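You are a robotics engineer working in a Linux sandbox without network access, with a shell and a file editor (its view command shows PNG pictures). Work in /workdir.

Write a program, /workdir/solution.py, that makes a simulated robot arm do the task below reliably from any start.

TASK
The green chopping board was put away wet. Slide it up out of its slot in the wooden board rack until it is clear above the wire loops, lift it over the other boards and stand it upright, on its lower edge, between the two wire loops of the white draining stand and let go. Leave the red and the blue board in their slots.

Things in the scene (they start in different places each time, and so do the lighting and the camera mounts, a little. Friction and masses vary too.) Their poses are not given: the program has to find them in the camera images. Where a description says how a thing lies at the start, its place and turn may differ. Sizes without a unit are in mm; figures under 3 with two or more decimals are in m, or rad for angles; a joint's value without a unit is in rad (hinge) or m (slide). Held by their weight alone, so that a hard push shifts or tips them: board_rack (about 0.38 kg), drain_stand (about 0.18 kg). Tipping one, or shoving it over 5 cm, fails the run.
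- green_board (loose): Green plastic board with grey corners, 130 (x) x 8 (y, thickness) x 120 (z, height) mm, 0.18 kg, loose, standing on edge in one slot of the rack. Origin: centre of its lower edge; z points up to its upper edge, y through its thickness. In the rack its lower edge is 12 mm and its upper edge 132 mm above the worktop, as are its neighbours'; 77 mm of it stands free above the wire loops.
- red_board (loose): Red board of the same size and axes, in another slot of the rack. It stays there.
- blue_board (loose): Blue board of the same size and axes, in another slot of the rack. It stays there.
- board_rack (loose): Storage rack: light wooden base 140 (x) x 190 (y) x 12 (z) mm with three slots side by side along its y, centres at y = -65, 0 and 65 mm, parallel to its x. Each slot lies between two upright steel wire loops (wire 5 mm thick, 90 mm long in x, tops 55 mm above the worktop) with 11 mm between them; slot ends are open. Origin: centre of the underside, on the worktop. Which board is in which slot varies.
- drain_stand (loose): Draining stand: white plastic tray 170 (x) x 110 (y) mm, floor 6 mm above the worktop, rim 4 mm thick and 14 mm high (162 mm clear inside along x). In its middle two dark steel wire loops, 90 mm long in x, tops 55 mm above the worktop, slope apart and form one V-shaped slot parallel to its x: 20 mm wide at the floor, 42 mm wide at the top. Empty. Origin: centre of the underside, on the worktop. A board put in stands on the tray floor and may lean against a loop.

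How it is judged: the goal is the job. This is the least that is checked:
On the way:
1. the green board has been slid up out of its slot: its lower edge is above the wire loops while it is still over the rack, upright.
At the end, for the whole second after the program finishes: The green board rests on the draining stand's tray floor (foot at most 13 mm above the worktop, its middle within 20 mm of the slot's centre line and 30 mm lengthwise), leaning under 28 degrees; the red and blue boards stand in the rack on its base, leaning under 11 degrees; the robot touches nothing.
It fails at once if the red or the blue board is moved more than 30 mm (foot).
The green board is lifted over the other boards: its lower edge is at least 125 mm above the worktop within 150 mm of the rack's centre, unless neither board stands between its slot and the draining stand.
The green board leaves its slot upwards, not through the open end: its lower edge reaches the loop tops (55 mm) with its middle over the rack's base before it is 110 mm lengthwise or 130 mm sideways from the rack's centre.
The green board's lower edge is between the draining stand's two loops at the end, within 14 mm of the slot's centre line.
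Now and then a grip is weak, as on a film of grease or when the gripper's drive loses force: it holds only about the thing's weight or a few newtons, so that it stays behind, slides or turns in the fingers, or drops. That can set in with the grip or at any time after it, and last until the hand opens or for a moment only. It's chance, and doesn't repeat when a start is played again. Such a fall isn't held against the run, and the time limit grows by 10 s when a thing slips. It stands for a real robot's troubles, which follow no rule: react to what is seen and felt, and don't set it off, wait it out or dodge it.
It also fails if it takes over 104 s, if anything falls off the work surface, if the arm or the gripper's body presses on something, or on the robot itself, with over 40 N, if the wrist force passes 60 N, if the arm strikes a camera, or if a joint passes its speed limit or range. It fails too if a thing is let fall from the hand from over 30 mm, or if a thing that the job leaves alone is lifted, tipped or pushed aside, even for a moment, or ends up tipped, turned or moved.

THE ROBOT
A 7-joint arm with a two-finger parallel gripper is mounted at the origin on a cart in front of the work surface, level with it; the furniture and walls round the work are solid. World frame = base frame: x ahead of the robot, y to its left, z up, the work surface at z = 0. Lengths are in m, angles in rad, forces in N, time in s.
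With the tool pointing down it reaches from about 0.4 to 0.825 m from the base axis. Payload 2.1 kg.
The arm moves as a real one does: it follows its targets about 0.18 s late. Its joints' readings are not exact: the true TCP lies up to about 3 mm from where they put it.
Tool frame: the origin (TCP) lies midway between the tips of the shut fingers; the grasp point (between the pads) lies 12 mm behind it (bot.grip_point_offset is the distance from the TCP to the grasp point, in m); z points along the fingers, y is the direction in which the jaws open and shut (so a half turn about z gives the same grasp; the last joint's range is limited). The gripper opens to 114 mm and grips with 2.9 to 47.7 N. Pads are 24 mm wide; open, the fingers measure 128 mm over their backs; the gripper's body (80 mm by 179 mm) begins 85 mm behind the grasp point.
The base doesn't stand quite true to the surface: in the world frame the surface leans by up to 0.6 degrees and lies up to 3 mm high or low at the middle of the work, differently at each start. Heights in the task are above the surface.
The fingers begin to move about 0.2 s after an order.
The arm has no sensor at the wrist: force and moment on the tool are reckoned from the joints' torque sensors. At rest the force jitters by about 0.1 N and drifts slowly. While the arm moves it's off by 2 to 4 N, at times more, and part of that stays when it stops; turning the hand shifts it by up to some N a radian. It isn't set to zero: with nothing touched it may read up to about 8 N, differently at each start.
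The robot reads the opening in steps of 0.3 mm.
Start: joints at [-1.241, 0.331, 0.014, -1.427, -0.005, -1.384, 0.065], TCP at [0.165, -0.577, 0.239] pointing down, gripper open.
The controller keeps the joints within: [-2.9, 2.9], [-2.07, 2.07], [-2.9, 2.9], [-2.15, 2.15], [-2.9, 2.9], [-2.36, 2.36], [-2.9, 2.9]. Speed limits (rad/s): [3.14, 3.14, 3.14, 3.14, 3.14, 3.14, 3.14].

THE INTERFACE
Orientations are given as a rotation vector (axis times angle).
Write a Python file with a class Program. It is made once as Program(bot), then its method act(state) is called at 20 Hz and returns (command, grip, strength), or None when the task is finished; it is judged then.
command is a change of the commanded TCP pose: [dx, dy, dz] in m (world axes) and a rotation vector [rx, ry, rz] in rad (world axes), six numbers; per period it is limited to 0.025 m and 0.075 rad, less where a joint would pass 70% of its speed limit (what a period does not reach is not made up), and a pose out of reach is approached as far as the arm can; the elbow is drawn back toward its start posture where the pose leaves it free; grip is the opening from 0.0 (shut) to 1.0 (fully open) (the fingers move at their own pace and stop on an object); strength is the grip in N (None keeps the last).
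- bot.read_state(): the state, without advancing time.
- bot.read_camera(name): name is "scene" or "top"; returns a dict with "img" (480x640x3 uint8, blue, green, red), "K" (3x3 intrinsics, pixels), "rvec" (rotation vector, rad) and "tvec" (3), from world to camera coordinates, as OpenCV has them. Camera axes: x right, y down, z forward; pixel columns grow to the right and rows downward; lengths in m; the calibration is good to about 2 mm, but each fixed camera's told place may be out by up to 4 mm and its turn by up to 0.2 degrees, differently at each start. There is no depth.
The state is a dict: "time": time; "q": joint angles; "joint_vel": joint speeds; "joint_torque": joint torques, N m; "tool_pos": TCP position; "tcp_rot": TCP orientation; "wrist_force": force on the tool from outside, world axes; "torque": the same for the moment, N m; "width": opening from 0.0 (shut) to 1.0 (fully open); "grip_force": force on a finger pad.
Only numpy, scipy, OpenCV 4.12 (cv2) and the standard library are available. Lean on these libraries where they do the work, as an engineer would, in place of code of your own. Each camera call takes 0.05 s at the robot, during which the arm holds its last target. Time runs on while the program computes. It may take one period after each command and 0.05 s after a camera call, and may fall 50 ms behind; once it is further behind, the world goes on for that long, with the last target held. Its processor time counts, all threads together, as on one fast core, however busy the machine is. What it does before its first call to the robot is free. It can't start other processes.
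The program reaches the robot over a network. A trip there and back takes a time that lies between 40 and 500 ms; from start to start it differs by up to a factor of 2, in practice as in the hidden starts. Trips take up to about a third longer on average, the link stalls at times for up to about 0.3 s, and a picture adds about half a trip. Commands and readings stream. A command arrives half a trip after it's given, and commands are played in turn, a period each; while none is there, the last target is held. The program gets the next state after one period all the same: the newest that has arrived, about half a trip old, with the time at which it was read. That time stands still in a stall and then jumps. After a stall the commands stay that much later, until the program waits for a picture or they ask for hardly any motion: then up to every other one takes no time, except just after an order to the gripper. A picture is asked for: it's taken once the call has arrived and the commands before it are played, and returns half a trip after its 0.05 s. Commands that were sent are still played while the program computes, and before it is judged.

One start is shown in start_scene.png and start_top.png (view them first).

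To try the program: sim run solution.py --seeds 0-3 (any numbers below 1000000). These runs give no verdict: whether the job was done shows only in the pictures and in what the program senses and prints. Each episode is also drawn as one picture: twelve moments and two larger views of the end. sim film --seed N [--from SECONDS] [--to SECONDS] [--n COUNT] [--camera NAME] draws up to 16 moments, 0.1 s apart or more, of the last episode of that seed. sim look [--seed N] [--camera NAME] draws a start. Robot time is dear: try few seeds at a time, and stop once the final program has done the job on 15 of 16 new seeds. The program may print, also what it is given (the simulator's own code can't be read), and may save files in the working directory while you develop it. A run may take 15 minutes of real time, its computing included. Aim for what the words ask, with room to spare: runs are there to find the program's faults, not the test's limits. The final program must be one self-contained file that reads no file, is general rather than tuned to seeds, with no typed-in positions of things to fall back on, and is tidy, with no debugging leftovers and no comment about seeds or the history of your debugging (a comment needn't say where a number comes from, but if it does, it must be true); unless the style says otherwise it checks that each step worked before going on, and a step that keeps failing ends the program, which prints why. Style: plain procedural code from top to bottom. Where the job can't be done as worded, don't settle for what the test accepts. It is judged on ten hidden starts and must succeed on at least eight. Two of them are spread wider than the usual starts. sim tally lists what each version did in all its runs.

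View /workdir/start_scene.png

View /workdir/start_top.png

```bash
cd /workdir; ls -la; sim --help; sim run --help; sim look --help; sim film --help; nproc
```

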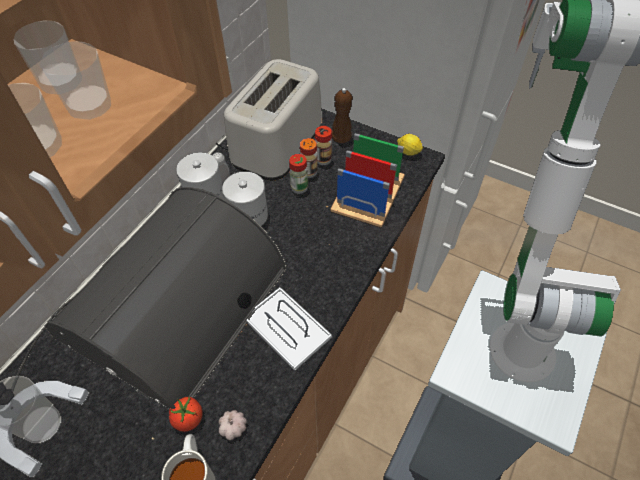

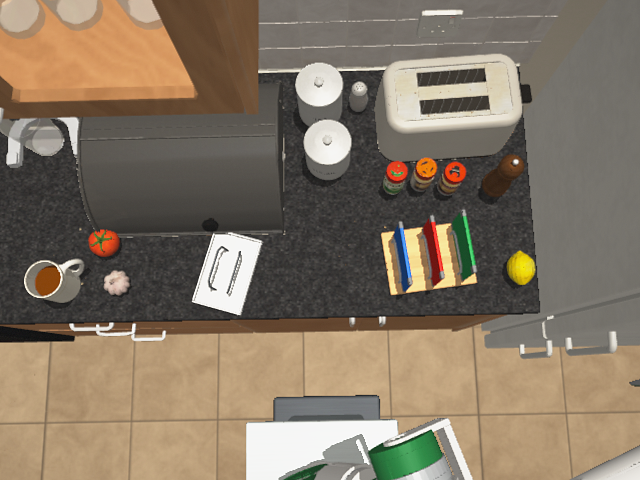

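```text
total 888
drwxr-xr-x  3 agent agent   4096 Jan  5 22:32 .
drwxr-xr-x 23 root  root    4096 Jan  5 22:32 ..
drwxr-xr-x  2 agent agent   4096 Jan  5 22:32 pics
-rw-r--r--  1 agent agent 497079 Jan  1  1970 start_scene.png
-rw-r--r--  1 agent agent 394646 Jan  1  1970 start_top.png
usage: sim [-h] {run,look,film,tally} ...

positional arguments:
  {run,look,film,tally}

options:
  -h, --help            show this help message and exit
usage: sim run [-h] [--seeds SEEDS] [--film] program

positional arguments:
  program

options:
  -h, --help     show this help message and exit
  --seeds SEEDS
  --film
usage: sim look [-h] [--seed SEED] [--camera CAMERA]

options:
  -h, --help       show this help message and exit
  --seed SEED
  --camera CAMERA
usage: sim film [-h] [--seed SEED] [--from START] [--to STOP] [--n N]
                [--camera CAMERA]

options:
  -h, --help       show this help message and exit
  --seed SEED
  --from START
  --to STOP
  --n N
  --camera CAMERA
4
```

```bash
cd /workdir; for s in 0 1 2 3 4 5 6 7; do sim look --seed $s --camera top; sim look --seed $s --camera scene; done; ls pics; python3 -c "import cv2,scipy,sys;print(cv2.__version__,scipy.__version__,sys.version)"; sim tally
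```

```text
picture: /workdir/pics/look_1.png
picture: /workdir/pics/look_2.png
picture: /workdir/pics/look_3.png
picture: /workdir/pics/look_4.png
picture: /workdir/pics/look_5.png
picture: /workdir/pics/look_6.png
picture: /workdir/pics/look_7.png
picture: /workdir/pics/look_8.png
picture: /workdir/pics/look_9.png
picture: /workdir/pics/look_10.png
picture: /workdir/pics/look_11.png
picture: /workdir/pics/look_12.png
picture: /workdir/pics/look_13.png
picture: /workdir/pics/look_14.png
picture: /workdir/pics/look_15.png
picture: /workdir/pics/look_16.png
look_1.png
look_10.png
look_11.png
look_12.png
look_13.png
look_14.png
look_15.png
look_16.png
look_2.png
look_3.png
look_4.png
look_5.png
look_6.png
look_7.png
look_8.png
look_9.png
4.12.0 1.16.1 3.13.15 (main, Aug  5 2026, 12:25:43) [GCC 15.3.0]
no runs yet
```

```bash
cd /workdir; python3 -c "
import cv2,numpy as np
I=[cv2.imread(f'pics/look_{i}.png') for i in range(1,17)]
print(I[0].shape)
for k in range(2):
  J=I[k::2]
  cv2.imwrite(f'm{k}.png',np.vstack([np.hstack(J[0:3]),np.hstack(J[3:6]),np.hstack(J[6:8]+[J[0]*0])]))
"
```

View /workdir/m0.png

View /workdir/m1.png

```text
(480, 640, 3)
```

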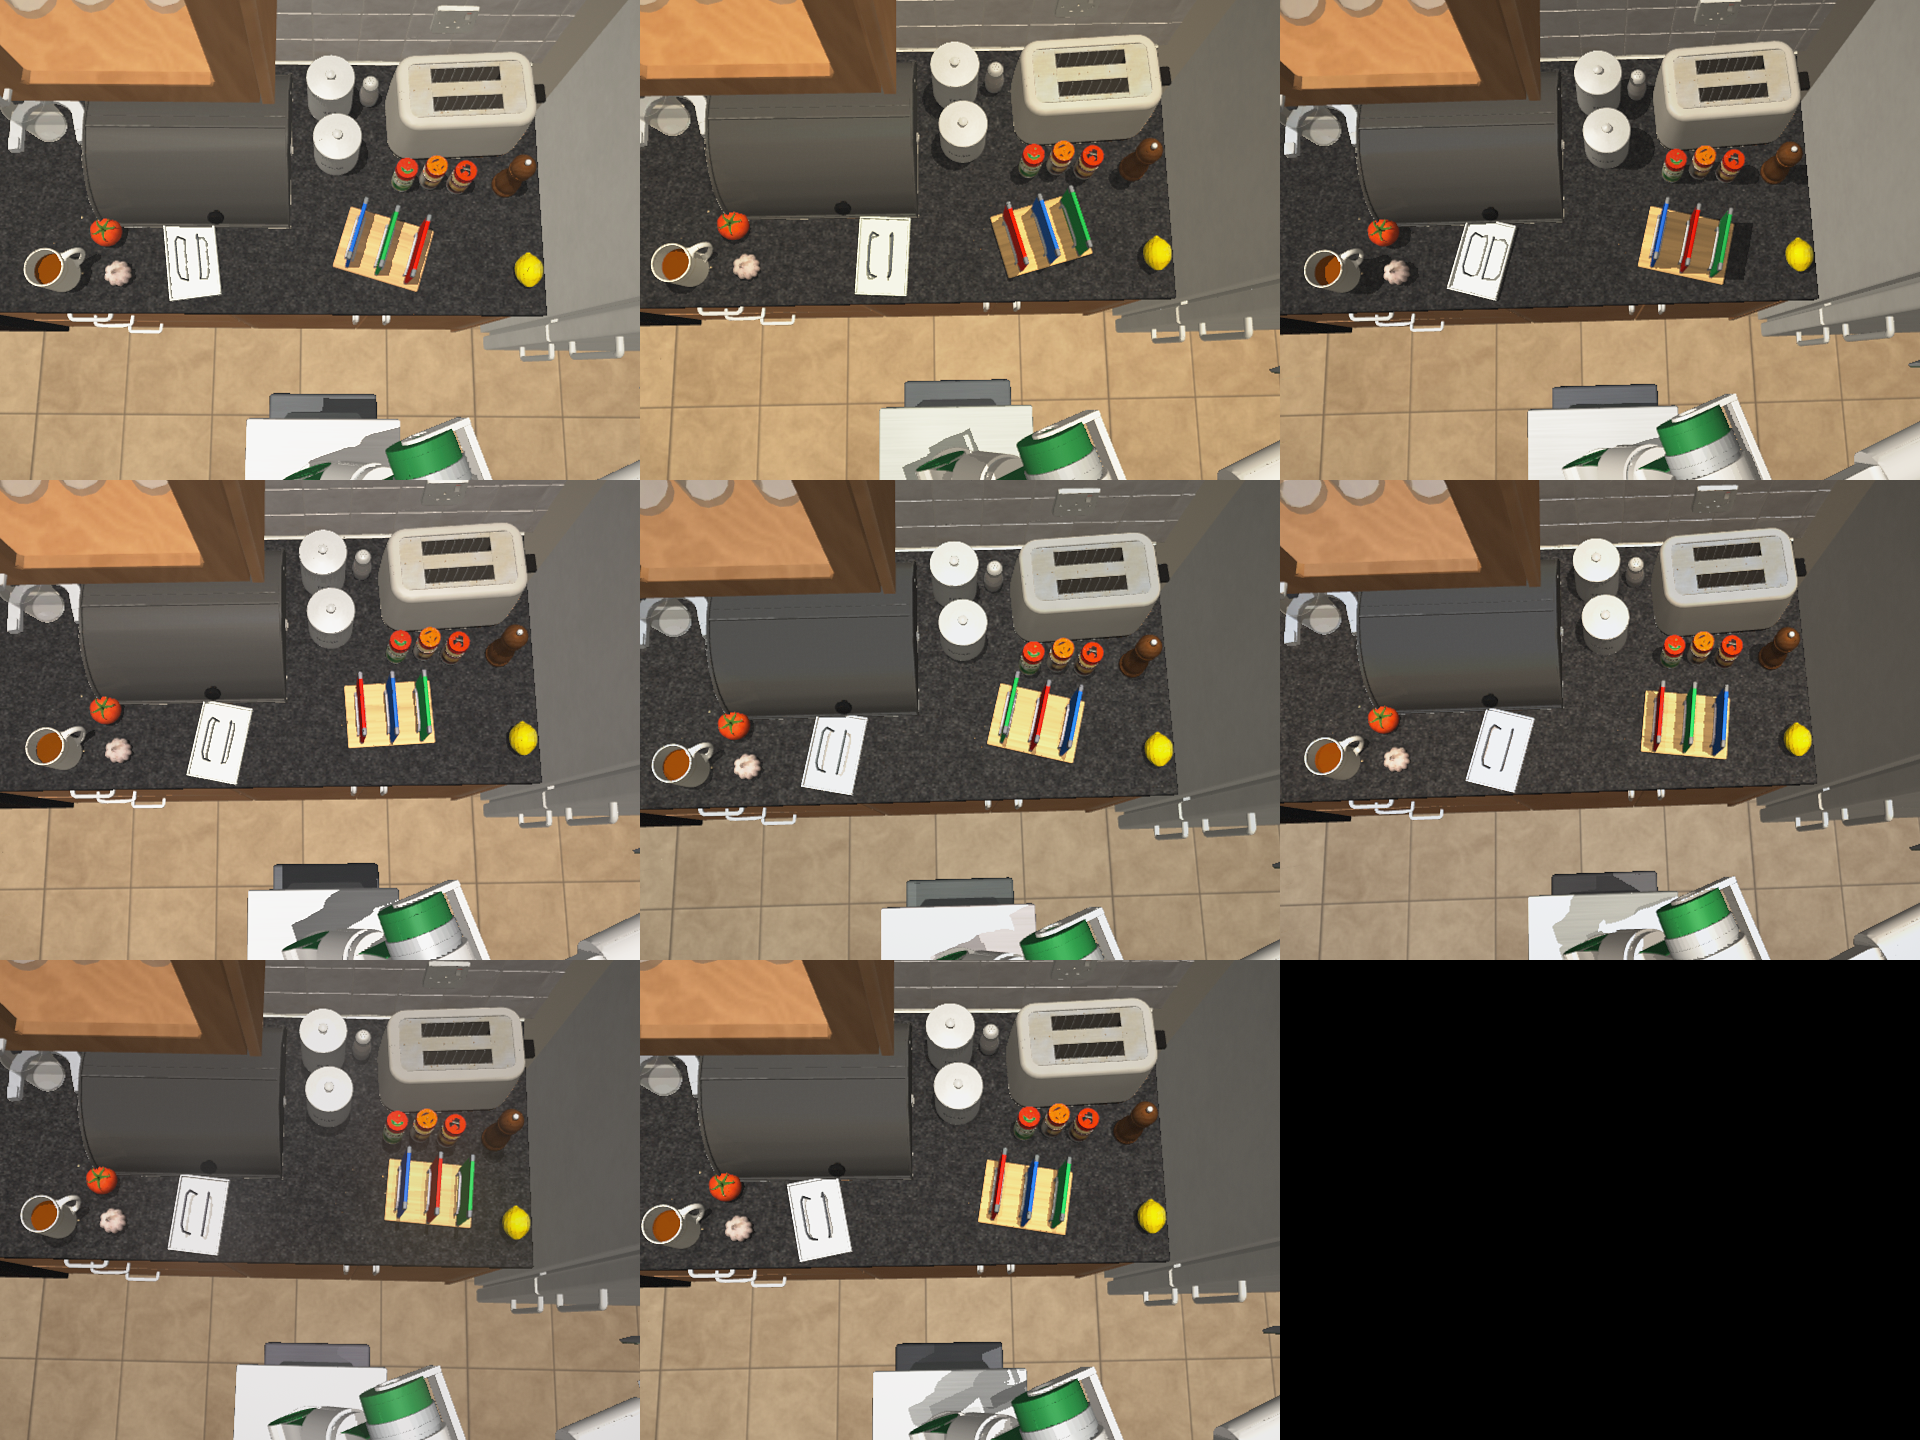

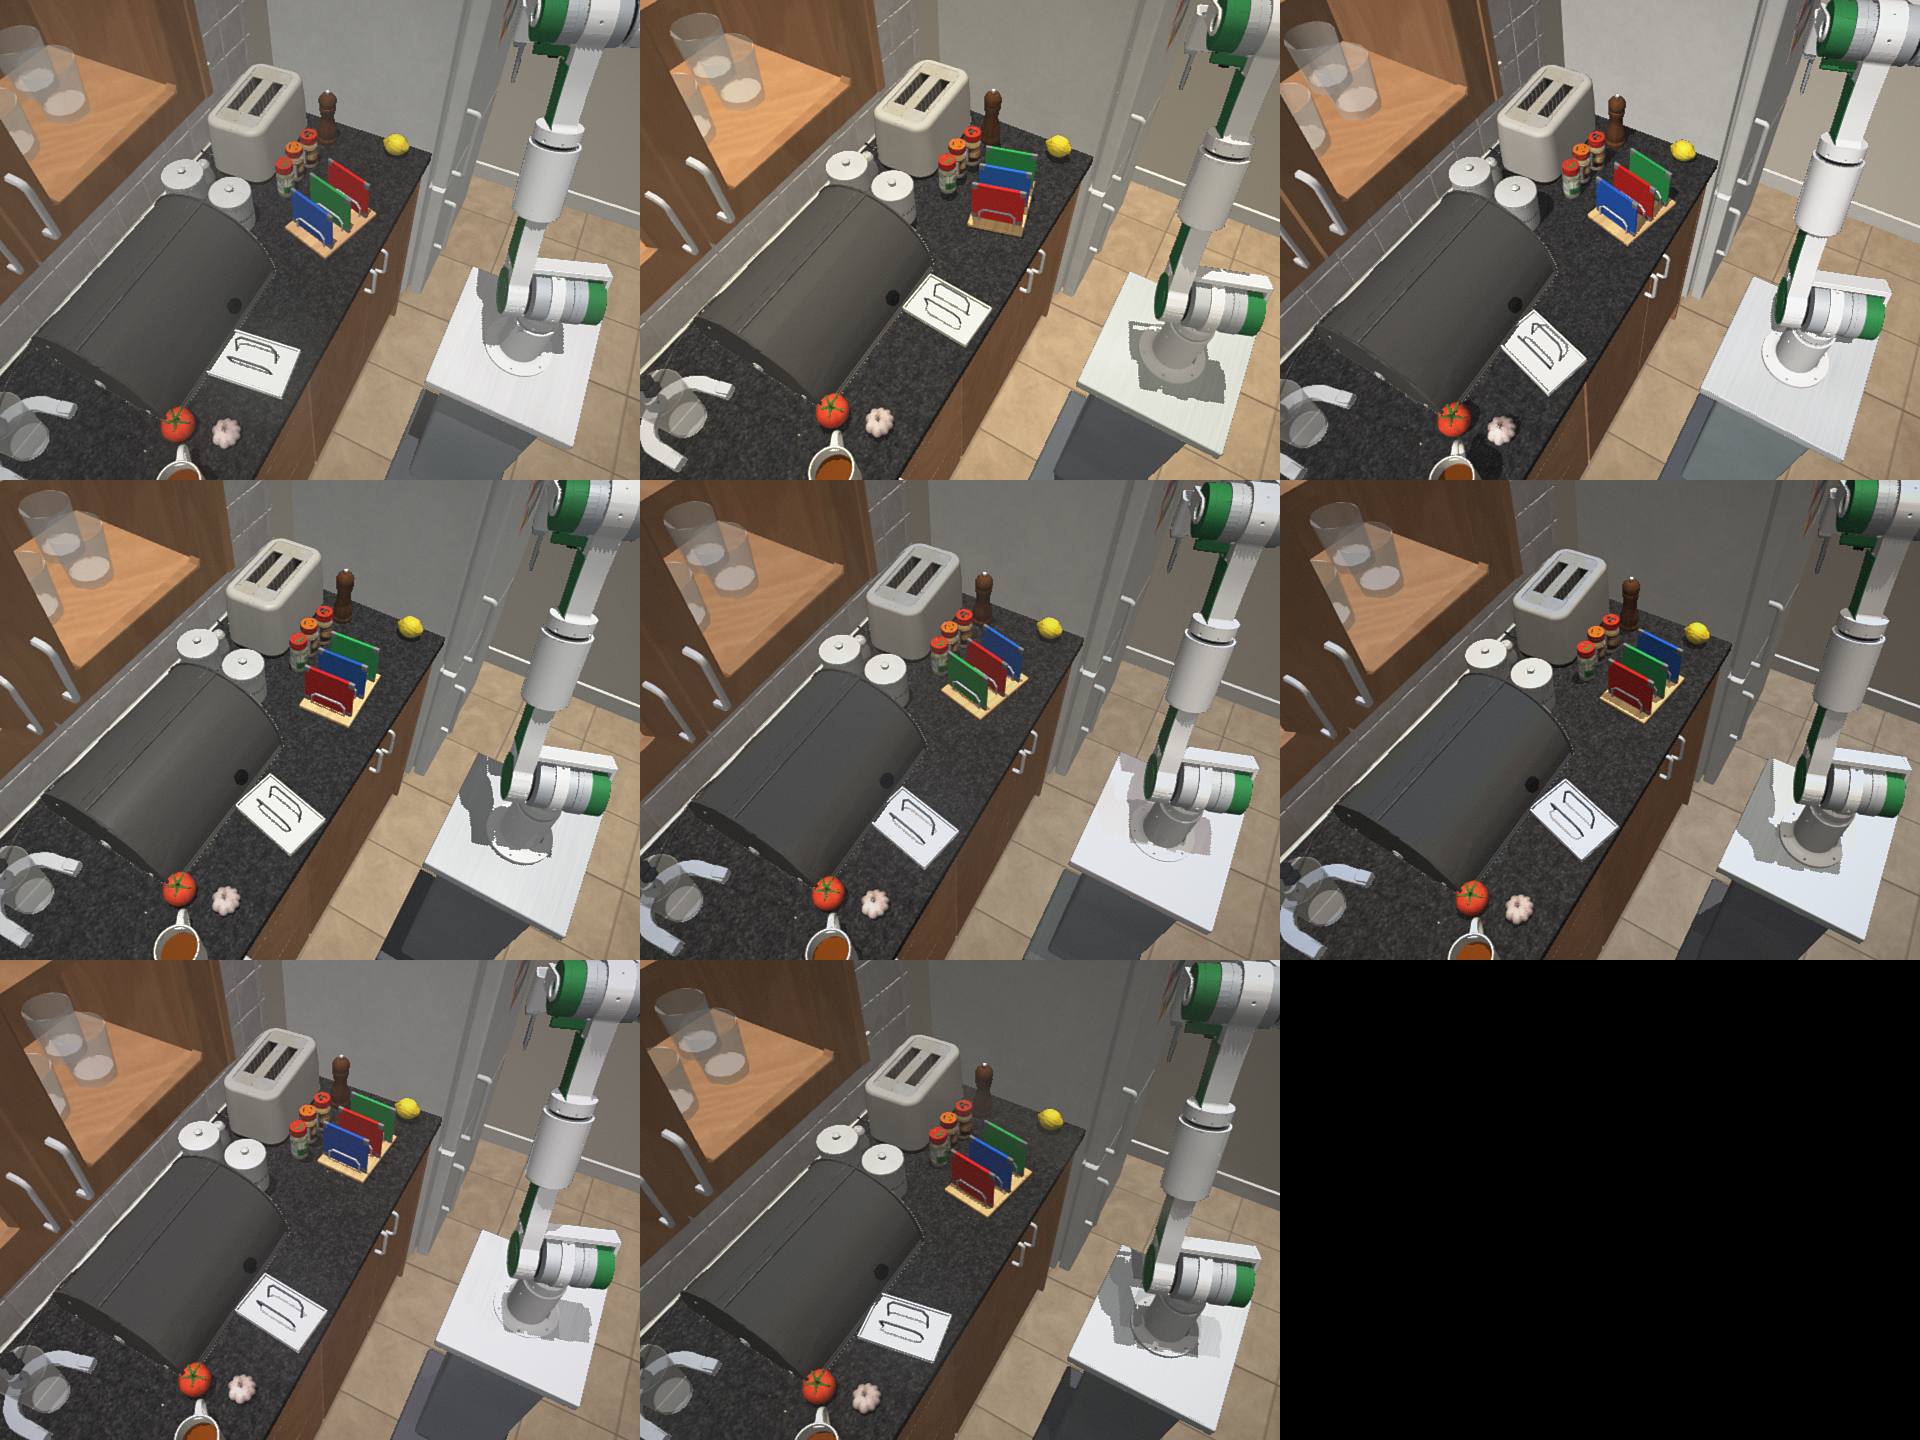

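```bash
cd /workdir; mkdir -p data; cat > grab.py <<'E'
import numpy as np, pickle, os, glob, time
class Program:
    def __init__(s,bot):
        s.bot=bot
    def act(s,st):
        d={n:s.bot.read_camera(n) for n in("top","scene")}
        d['st']=st
        h='%08d'%(abs(d['top']['tvec'].ravel()[0])*1e8%1e8)
        pickle.dump(d,open(f'/workdir/data/s_{h}.pkl','wb'))
        print(h,st,s.bot.read_state()['time'],s.bot.grip_point_offset,[a for a in dir(s.bot) if a[0]!='_'])
        for n in("top","scene"): print({k:v for k,v in d[n].items() if k!='img'})
        return None
E
sim run grab.py --seeds 0-7; ls data pics
```

```text
seed 0: ran (2.7 s)
  peaks (forces smoothed over 0.04 s; joint_speed as a share of its limit): {'wrist_N': 0.01, 'joint_speed': 0.0}
  printed:
    00127464 {'time': 0.0, 'q': array([-1.24114765e+00,  3.30599867e-01,  1.72637380e-02, -1.43146917e+00,
           -9.12468109e-05, -1.38363831e+00,  6.59239090e-02]), 'joint_vel': array([-1.04352014e-03, -6.58559337e-04, -1.19376734e-03, -7.91115420e-05,
            7.42012029e-04,  1.27630965e-03,  5.19358427e-04]), 'joint_torque': array([ -2.34918631, -27.20236233,  -2.97104006,  13.50495339,
            -1.46457944,   0.51181614,   0.18686074]), 'tool_pos': array([ 0.16760072, -0.57436849,  0.2363918 ]), 'tcp_rot': array([-2.50430556e+00,  1.88550127e+00,  6.04044117e-04]), 'wrist_force': array([ 2.726268  ,  3.3893214 , -5.55906414]), 'torque': array([ 0.56474935, -0.19952064,  0.15319921]), 'grip_force': 0.0, 'width': 1.0000792672186012} 1.2 0.0115 ['MotionError', 'grip_point_offset', 'read_camera', 'read_state']
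    {'K': array([[619.77779375,   0.        , 323.76086545],
           [  0.        , 619.77779375, 246.23890796],
           [  0.        ,   0.        ,   1.        ]]), 'rvec': array([ 2.1220875 , -2.1142318 ,  0.20224465]), 'tvec': array([-0.00127465,  0.50895434,  1.26033644])}
    {'K': array([[541.73269035,   0.        , 321.63630533],
           [  0.        , 541.73269035, 244.57607433],
           [  0.        ,   0.        ,   1.        ]]), 'rvec': array([ 0.65384169, -2.76458524,  0.90074435]), 'tvec': array([0.41387161, 0.21488373, 1.16282962])}
seed 1: ran (2.53 s)
  peaks (forces smoothed over 0.04 s; joint_speed as a share of its limit): {'wrist_N': 0.24, 'joint_speed': 0.01}
  printed:
    00973136 {'time': 0.0, 'q': array([-1.24236178,  0.33061333,  0.01714996, -1.42730844, -0.00452904,
           -1.38029914,  0.06616659]), 'joint_vel': array([ 7.74884429e-03,  2.53612634e-04, -3.67883744e-05,  1.96422585e-03,
            5.19381402e-03,  2.57089329e-03,  1.46694706e-03]), 'joint_torque': array([  1.05652443, -25.88098335,  -0.45931234,  12.21613968,
            -0.26354722,  -0.60690887,   0.03539421]), 'tool_pos': array([ 0.16642637, -0.5778495 ,  0.23838383]), 'tcp_rot': array([ 2.5083072 , -1.88999351,  0.00545377]), 'wrist_force': array([-0.00653891, -4.55056703, -1.46907935]), 'torque': array([ 0.00998996, -0.01316759,  0.00822834]), 'grip_force': 0.0, 'width': 1.0000792672186012} 1.0 0.0115 ['MotionError', 'grip_point_offset', 'read_camera', 'read_state']
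    {'K': array([[619.77779375,   0.        , 323.76086545],
           [  0.        , 619.77779375, 246.23890796],
           [  0.        ,   0.        ,   1.        ]]), 'rvec': array([ 2.12070828, -2.160597  ,  0.18025503]), 'tvec': array([-0.00973136,  0.47983656,  1.2703232 ])}
    {'K': array([[541.73269035,   0.        , 321.63630533],
           [  0.        , 541.73269035, 244.57607433],
           [  0.        ,   0.        ,   1.        ]]), 'rvec': array([ 0.74179439, -2.74488449,  0.90246615]), 'tvec': array([0.45216523, 0.23200239, 1.16223249])}
seed 2: ran (3.0 s)
  peaks (forces smoothed over 0.04 s; joint_speed as a share of its limit): {'wrist_N': 0.24, 'joint_speed': 0.0}
  printed:
    00264700 {'time': 0.0, 'q': array([-1.23955357e+00,  3.34744587e-01,  1.72717110e-02, -1.43144018e+00,
           -1.01684203e-04, -1.38365121e+00,  6.63017760e-02]), 'joint_vel': array([ 0.00100632,  0.00541104,  0.00247626, -0.00542539,  0.00599661,
            0.00080484,  0.00170925]), 'joint_torque': array([  0.07223182, -22.31727528,  -1.16957432,  12.13455082,
            -0.91898619,  -0.40043318,   0.04665568]), 'tool_pos': array([ 0.16854893, -0.57419295,  0.23392723]), 'tcp_rot': array([-2.50360171,  1.8825905 ,  0.00597629]), 'wrist_force': array([-0.22038073, -0.64924486, -5.12177379]), 'torque': array([ 0.10070496, -0.38786214,  0.04210103]), 'grip_force': 0.0, 'width': 1.0000792672186012} 1.4083 0.0115 ['MotionError', 'grip_point_offset', 'read_camera', 'read_state']
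    {'K': array([[619.77779375,   0.        , 323.76086545],
           [  0.        , 619.77779375, 246.23890796],
           [  0.        ,   0.        ,   1.        ]]), 'rvec': array([ 2.08448506, -2.14806624,  0.18859661]), 'tvec': array([0.002647  , 0.49236343, 1.28496814])}
    {'K': array([[541.73269035,   0.        , 321.63630533],
           [  0.        , 541.73269035, 244.57607433],
           [  0.        ,   0.        ,   1.        ]]), 'rvec': array([ 0.72233833, -2.74806159,  0.89695736]), 'tvec': array([0.41531687, 0.23485592, 1.16283964])}
seed 3: ran (2.98 s)
  peaks (forces smoothed over 0.04 s; joint_speed as a share of its limit): {'wrist_N': 0.22, 'joint_speed': 0.01}
  printed:
    00398111 {'time': 0.0, 'q': array([-1.23926120e+00,  3.30610778e-01,  1.74162691e-02, -1.43151480e+00,
           -1.11344731e-05, -1.38362515e+00,  6.70818047e-02]), 'joint_vel': array([ 0.00680945, -0.00015503,  0.00661949, -0.0002657 ,  0.00583891,
           -0.0056658 , -0.00268775]), 'joint_torque': array([ -1.56147717, -22.78439422,  -2.21205029,   9.17875829,
            -0.75929683,  -0.31817451,   0.11509299]), 'tool_pos': array([ 0.16878889, -0.57401286,  0.23635777]), 'tcp_rot': array([-2.50501011e+00,  1.88434861e+00,  5.67150123e-04]), 'wrist_force': array([2.0009232 , 0.86803737, 1.89804499]), 'torque': array([-0.02435038, -0.13871226,  0.07621722]), 'grip_force': 0.0, 'width': 1.0000792672186012} 1.4333 0.0115 ['MotionError', 'grip_point_offset', 'read_camera', 'read_state']
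    {'K': array([[619.77779375,   0.        , 323.76086545],
           [  0.        , 619.77779375, 246.23890796],
           [  0.        ,   0.        ,   1.        ]]), 'rvec': array([ 2.10620948, -2.13413008,  0.18956671]), 'tvec': array([-0.00398111,  0.49060504,  1.27754235])}
    {'K': array([[541.73269035,   0.        , 321.63630533],
           [  0.        , 541.73269035, 244.57607433],
           [  0.        ,   0.        ,   1.        ]]), 'rvec': array([ 0.74940191, -2.73834174,  0.90434604]), 'tvec': array([0.42441409, 0.23570068, 1.16489591])}
seed 4: ran (3.23 s)
  peaks (forces smoothed over 0.04 s; joint_speed as a share of its limit): {'wrist_N': 0.18, 'joint_speed': 0.01}
  printed:
    00595663 {'time': 0.0, 'q': array([-1.24223659e+00,  3.30604057e-01,  1.72218565e-02, -1.42729129e+00,
           -1.80688930e-04, -1.38358041e+00,  6.53703020e-02]), 'joint_vel': array([-0.00893786, -0.00063205, -0.00065494,  0.00088492, -0.0004112 ,
           -0.00068154,  0.00067182]), 'joint_torque': array([  3.65048334, -24.76337966,   2.33246053,  13.3272894 ,
             1.33798029,  -0.11452171,   0.27249815]), 'tool_pos': array([ 0.16752119, -0.57625878,  0.23824349]), 'tcp_rot': array([-2.50568523,  1.88765993, -0.0048681 ]), 'wrist_force': array([-5.97339185, -1.29656068, -1.34876405]), 'torque': array([-0.23345238,  0.83705563,  0.29344429]), 'grip_force': 0.0, 'width': 1.0000792672186012} 1.6417 0.0115 ['MotionError', 'grip_point_offset', 'read_camera', 'read_state']
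    {'K': array([[619.77779375,   0.        , 323.76086545],
           [  0.        , 619.77779375, 246.23890796],
           [  0.        ,   0.        ,   1.        ]]), 'rvec': array([ 2.09264409, -2.15773988,  0.21102311]), 'tvec': array([-0.00595664,  0.51495527,  1.25622615])}
    {'K': array([[541.73269035,   0.        , 321.63630533],
           [  0.        , 541.73269035, 244.57607433],
           [  0.        ,   0.        ,   1.        ]]), 'rvec': array([ 0.72804127, -2.75619997,  0.91150775]), 'tvec': array([0.43468026, 0.23804306, 1.18892296])}
seed 5: ran (2.97 s)
  peaks (forces smoothed over 0.04 s; joint_speed as a share of its limit): {'wrist_N': 0.1, 'joint_speed': 0.0}
  printed:
    00388664 {'time': 0.0, 'q': array([-1.23940024,  0.33060126,  0.0172828 , -1.42731292, -0.00452069,
           -1.38364324,  0.06674826]), 'joint_vel': array([ 3.01098924e-03, -1.46880473e-03,  2.70143268e-03, -7.17816836e-06,
            5.53918554e-05, -2.01759409e-03, -4.03129056e-04]), 'joint_torque': array([ 1.09100904e+00, -2.40764711e+01, -7.61889860e-02,  1.09927270e+01,
            1.82189146e-02, -1.93115842e+00, -4.33937748e-01]), 'tool_pos': array([ 0.16782453, -0.57626898,  0.23838269]), 'tcp_rot': array([-2.51068131e+00,  1.88685532e+00, -1.11220264e-03]), 'wrist_force': array([ 0.00577012, -3.70642179, -1.00307015]), 'torque': array([-1.29763835,  0.12849133, -0.46625689]), 'grip_force': 0.0, 'width': 1.0000792672186012} 1.4167 0.0115 ['MotionError', 'grip_point_offset', 'read_camera', 'read_state']
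    {'K': array([[619.77779375,   0.        , 323.76086545],
           [  0.        , 619.77779375, 246.23890796],
           [  0.        ,   0.        ,   1.        ]]), 'rvec': array([ 2.07205151, -2.15200087,  0.20356318]), 'tvec': array([0.00388665, 0.49991706, 1.28136594])}
    {'K': array([[541.73269035,   0.        , 321.63630533],
           [  0.        , 541.73269035, 244.57607433],
           [  0.        ,   0.        ,   1.        ]]), 'rvec': array([ 0.72362509, -2.72371726,  0.91907048]), 'tvec': array([0.45175016, 0.24328603, 1.15740054])}
seed 6: ran (3.0 s)
  peaks (forces smoothed over 0.04 s; joint_speed as a share of its limit): {'wrist_N': 0.19, 'joint_speed': 0.0}
  printed:
    03169573 {'time': 0.0, 'q': array([-1.24205106e+00,  3.30592188e-01,  1.71291252e-02, -1.42730056e+00,
           -1.72881450e-04, -1.38357904e+00,  6.55075939e-02]), 'joint_vel': array([-6.00141075e-03, -6.17980052e-04, -4.08766667e-06,  1.12434095e-03,
            3.04326374e-03, -7.64496594e-04,  2.26797882e-03]), 'joint_torque': array([  0.69479006, -23.34110434,   0.07358113,  14.29084297,
            -0.7037546 ,   1.24707996,  -0.7566446 ]), 'tool_pos': array([ 0.16757758, -0.57623215,  0.23824905]), 'tcp_rot': array([-2.50566301,  1.88772345, -0.0048524 ]), 'wrist_force': array([-1.00511546,  5.09766917,  0.41446762]), 'torque': array([ 0.78433005,  0.21836894, -0.76897247]), 'grip_force': 0.0, 'width': 1.0000792672186012} 1.4417 0.0115 ['MotionError', 'grip_point_offset', 'read_camera', 'read_state']
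    {'K': array([[619.77779375,   0.        , 323.76086545],
           [  0.        , 619.77779375, 246.23890796],
           [  0.        ,   0.        ,   1.        ]]), 'rvec': array([ 2.14987444, -2.10214855,  0.18303864]), 'tvec': array([-0.03169573,  0.4878967 ,  1.29392631])}
    {'K': array([[541.73269035,   0.        , 321.63630533],
           [  0.        , 541.73269035, 244.57607433],
           [  0.        ,   0.        ,   1.        ]]), 'rvec': array([ 0.68142892, -2.75735077,  0.90931853]), 'tvec': array([0.44929055, 0.23130202, 1.18971046])}
seed 7: ran (2.84 s)
  peaks (forces smoothed over 0.04 s; joint_speed as a share of its limit): {'wrist_N': 0.19, 'joint_speed': 0.01}
  printed:
    02675927 {'time': 0.0, 'q': array([-1.23975788e+00,  3.30616490e-01,  1.73090903e-02, -1.43148591e+00,
           -3.38253297e-06, -1.38356074e+00,  6.68402442e-02]), 'joint_vel': array([ 5.96450978e-03,  2.11745960e-06,  9.90395395e-04, -3.26821759e-04,
           -2.35447729e-03,  1.65333820e-03,  2.21674012e-03]), 'joint_torque': array([ -0.04708241, -24.23030235,  -1.22107789,   8.73725243,
            -0.4339296 ,  -1.27348639,  -0.1321461 ]), 'tool_pos': array([ 0.16845817, -0.57413847,  0.23637003]), 'tcp_rot': array([-2.50472850e+00,  1.88483950e+00,  4.71569746e-04]), 'wrist_force': array([ 1.18716396, -3.4700604 ,  0.16412575]), 'torque': array([-0.41280781, -0.14111373, -0.13782454]), 'grip_force': 0.0, 'width': 1.0000792672186012} 1.275 0.0115 ['MotionError', 'grip_point_offset', 'read_camera', 'read_state']
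    {'K': array([[619.77779375,   0.        , 323.76086545],
           [  0.        , 619.77779375, 246.23890796],
           [  0.        ,   0.        ,   1.        ]]), 'rvec': array([ 2.1190472 , -2.15109658,  0.21220065]), 'tvec': array([-0.02675928,  0.48819751,  1.25816796])}
    {'K': array([[541.73269035,   0.        , 321.63630533],
           [  0.        , 541.73269035, 244.57607433],
           [  0.        ,   0.        ,   1.        ]]), 'rvec': array([ 0.72136381, -2.71519255,  0.9262742 ]), 'tvec': array([0.42515864, 0.25399266, 1.1472767 ])}
8 run
data:
s_00127464.pkl
s_00264700.pkl
s_00388664.pkl
s_00398111.pkl
s_00595663.pkl
s_00973136.pkl
s_02675927.pkl
s_03169573.pkl

pics:
look_1.png
look_10.png
look_11.png
look_12.png
look_13.png
look_14.png
look_15.png
look_16.png
look_2.png
look_3.png
look_4.png
look_5.png
look_6.png
look_7.png
look_8.png
look_9.png
```

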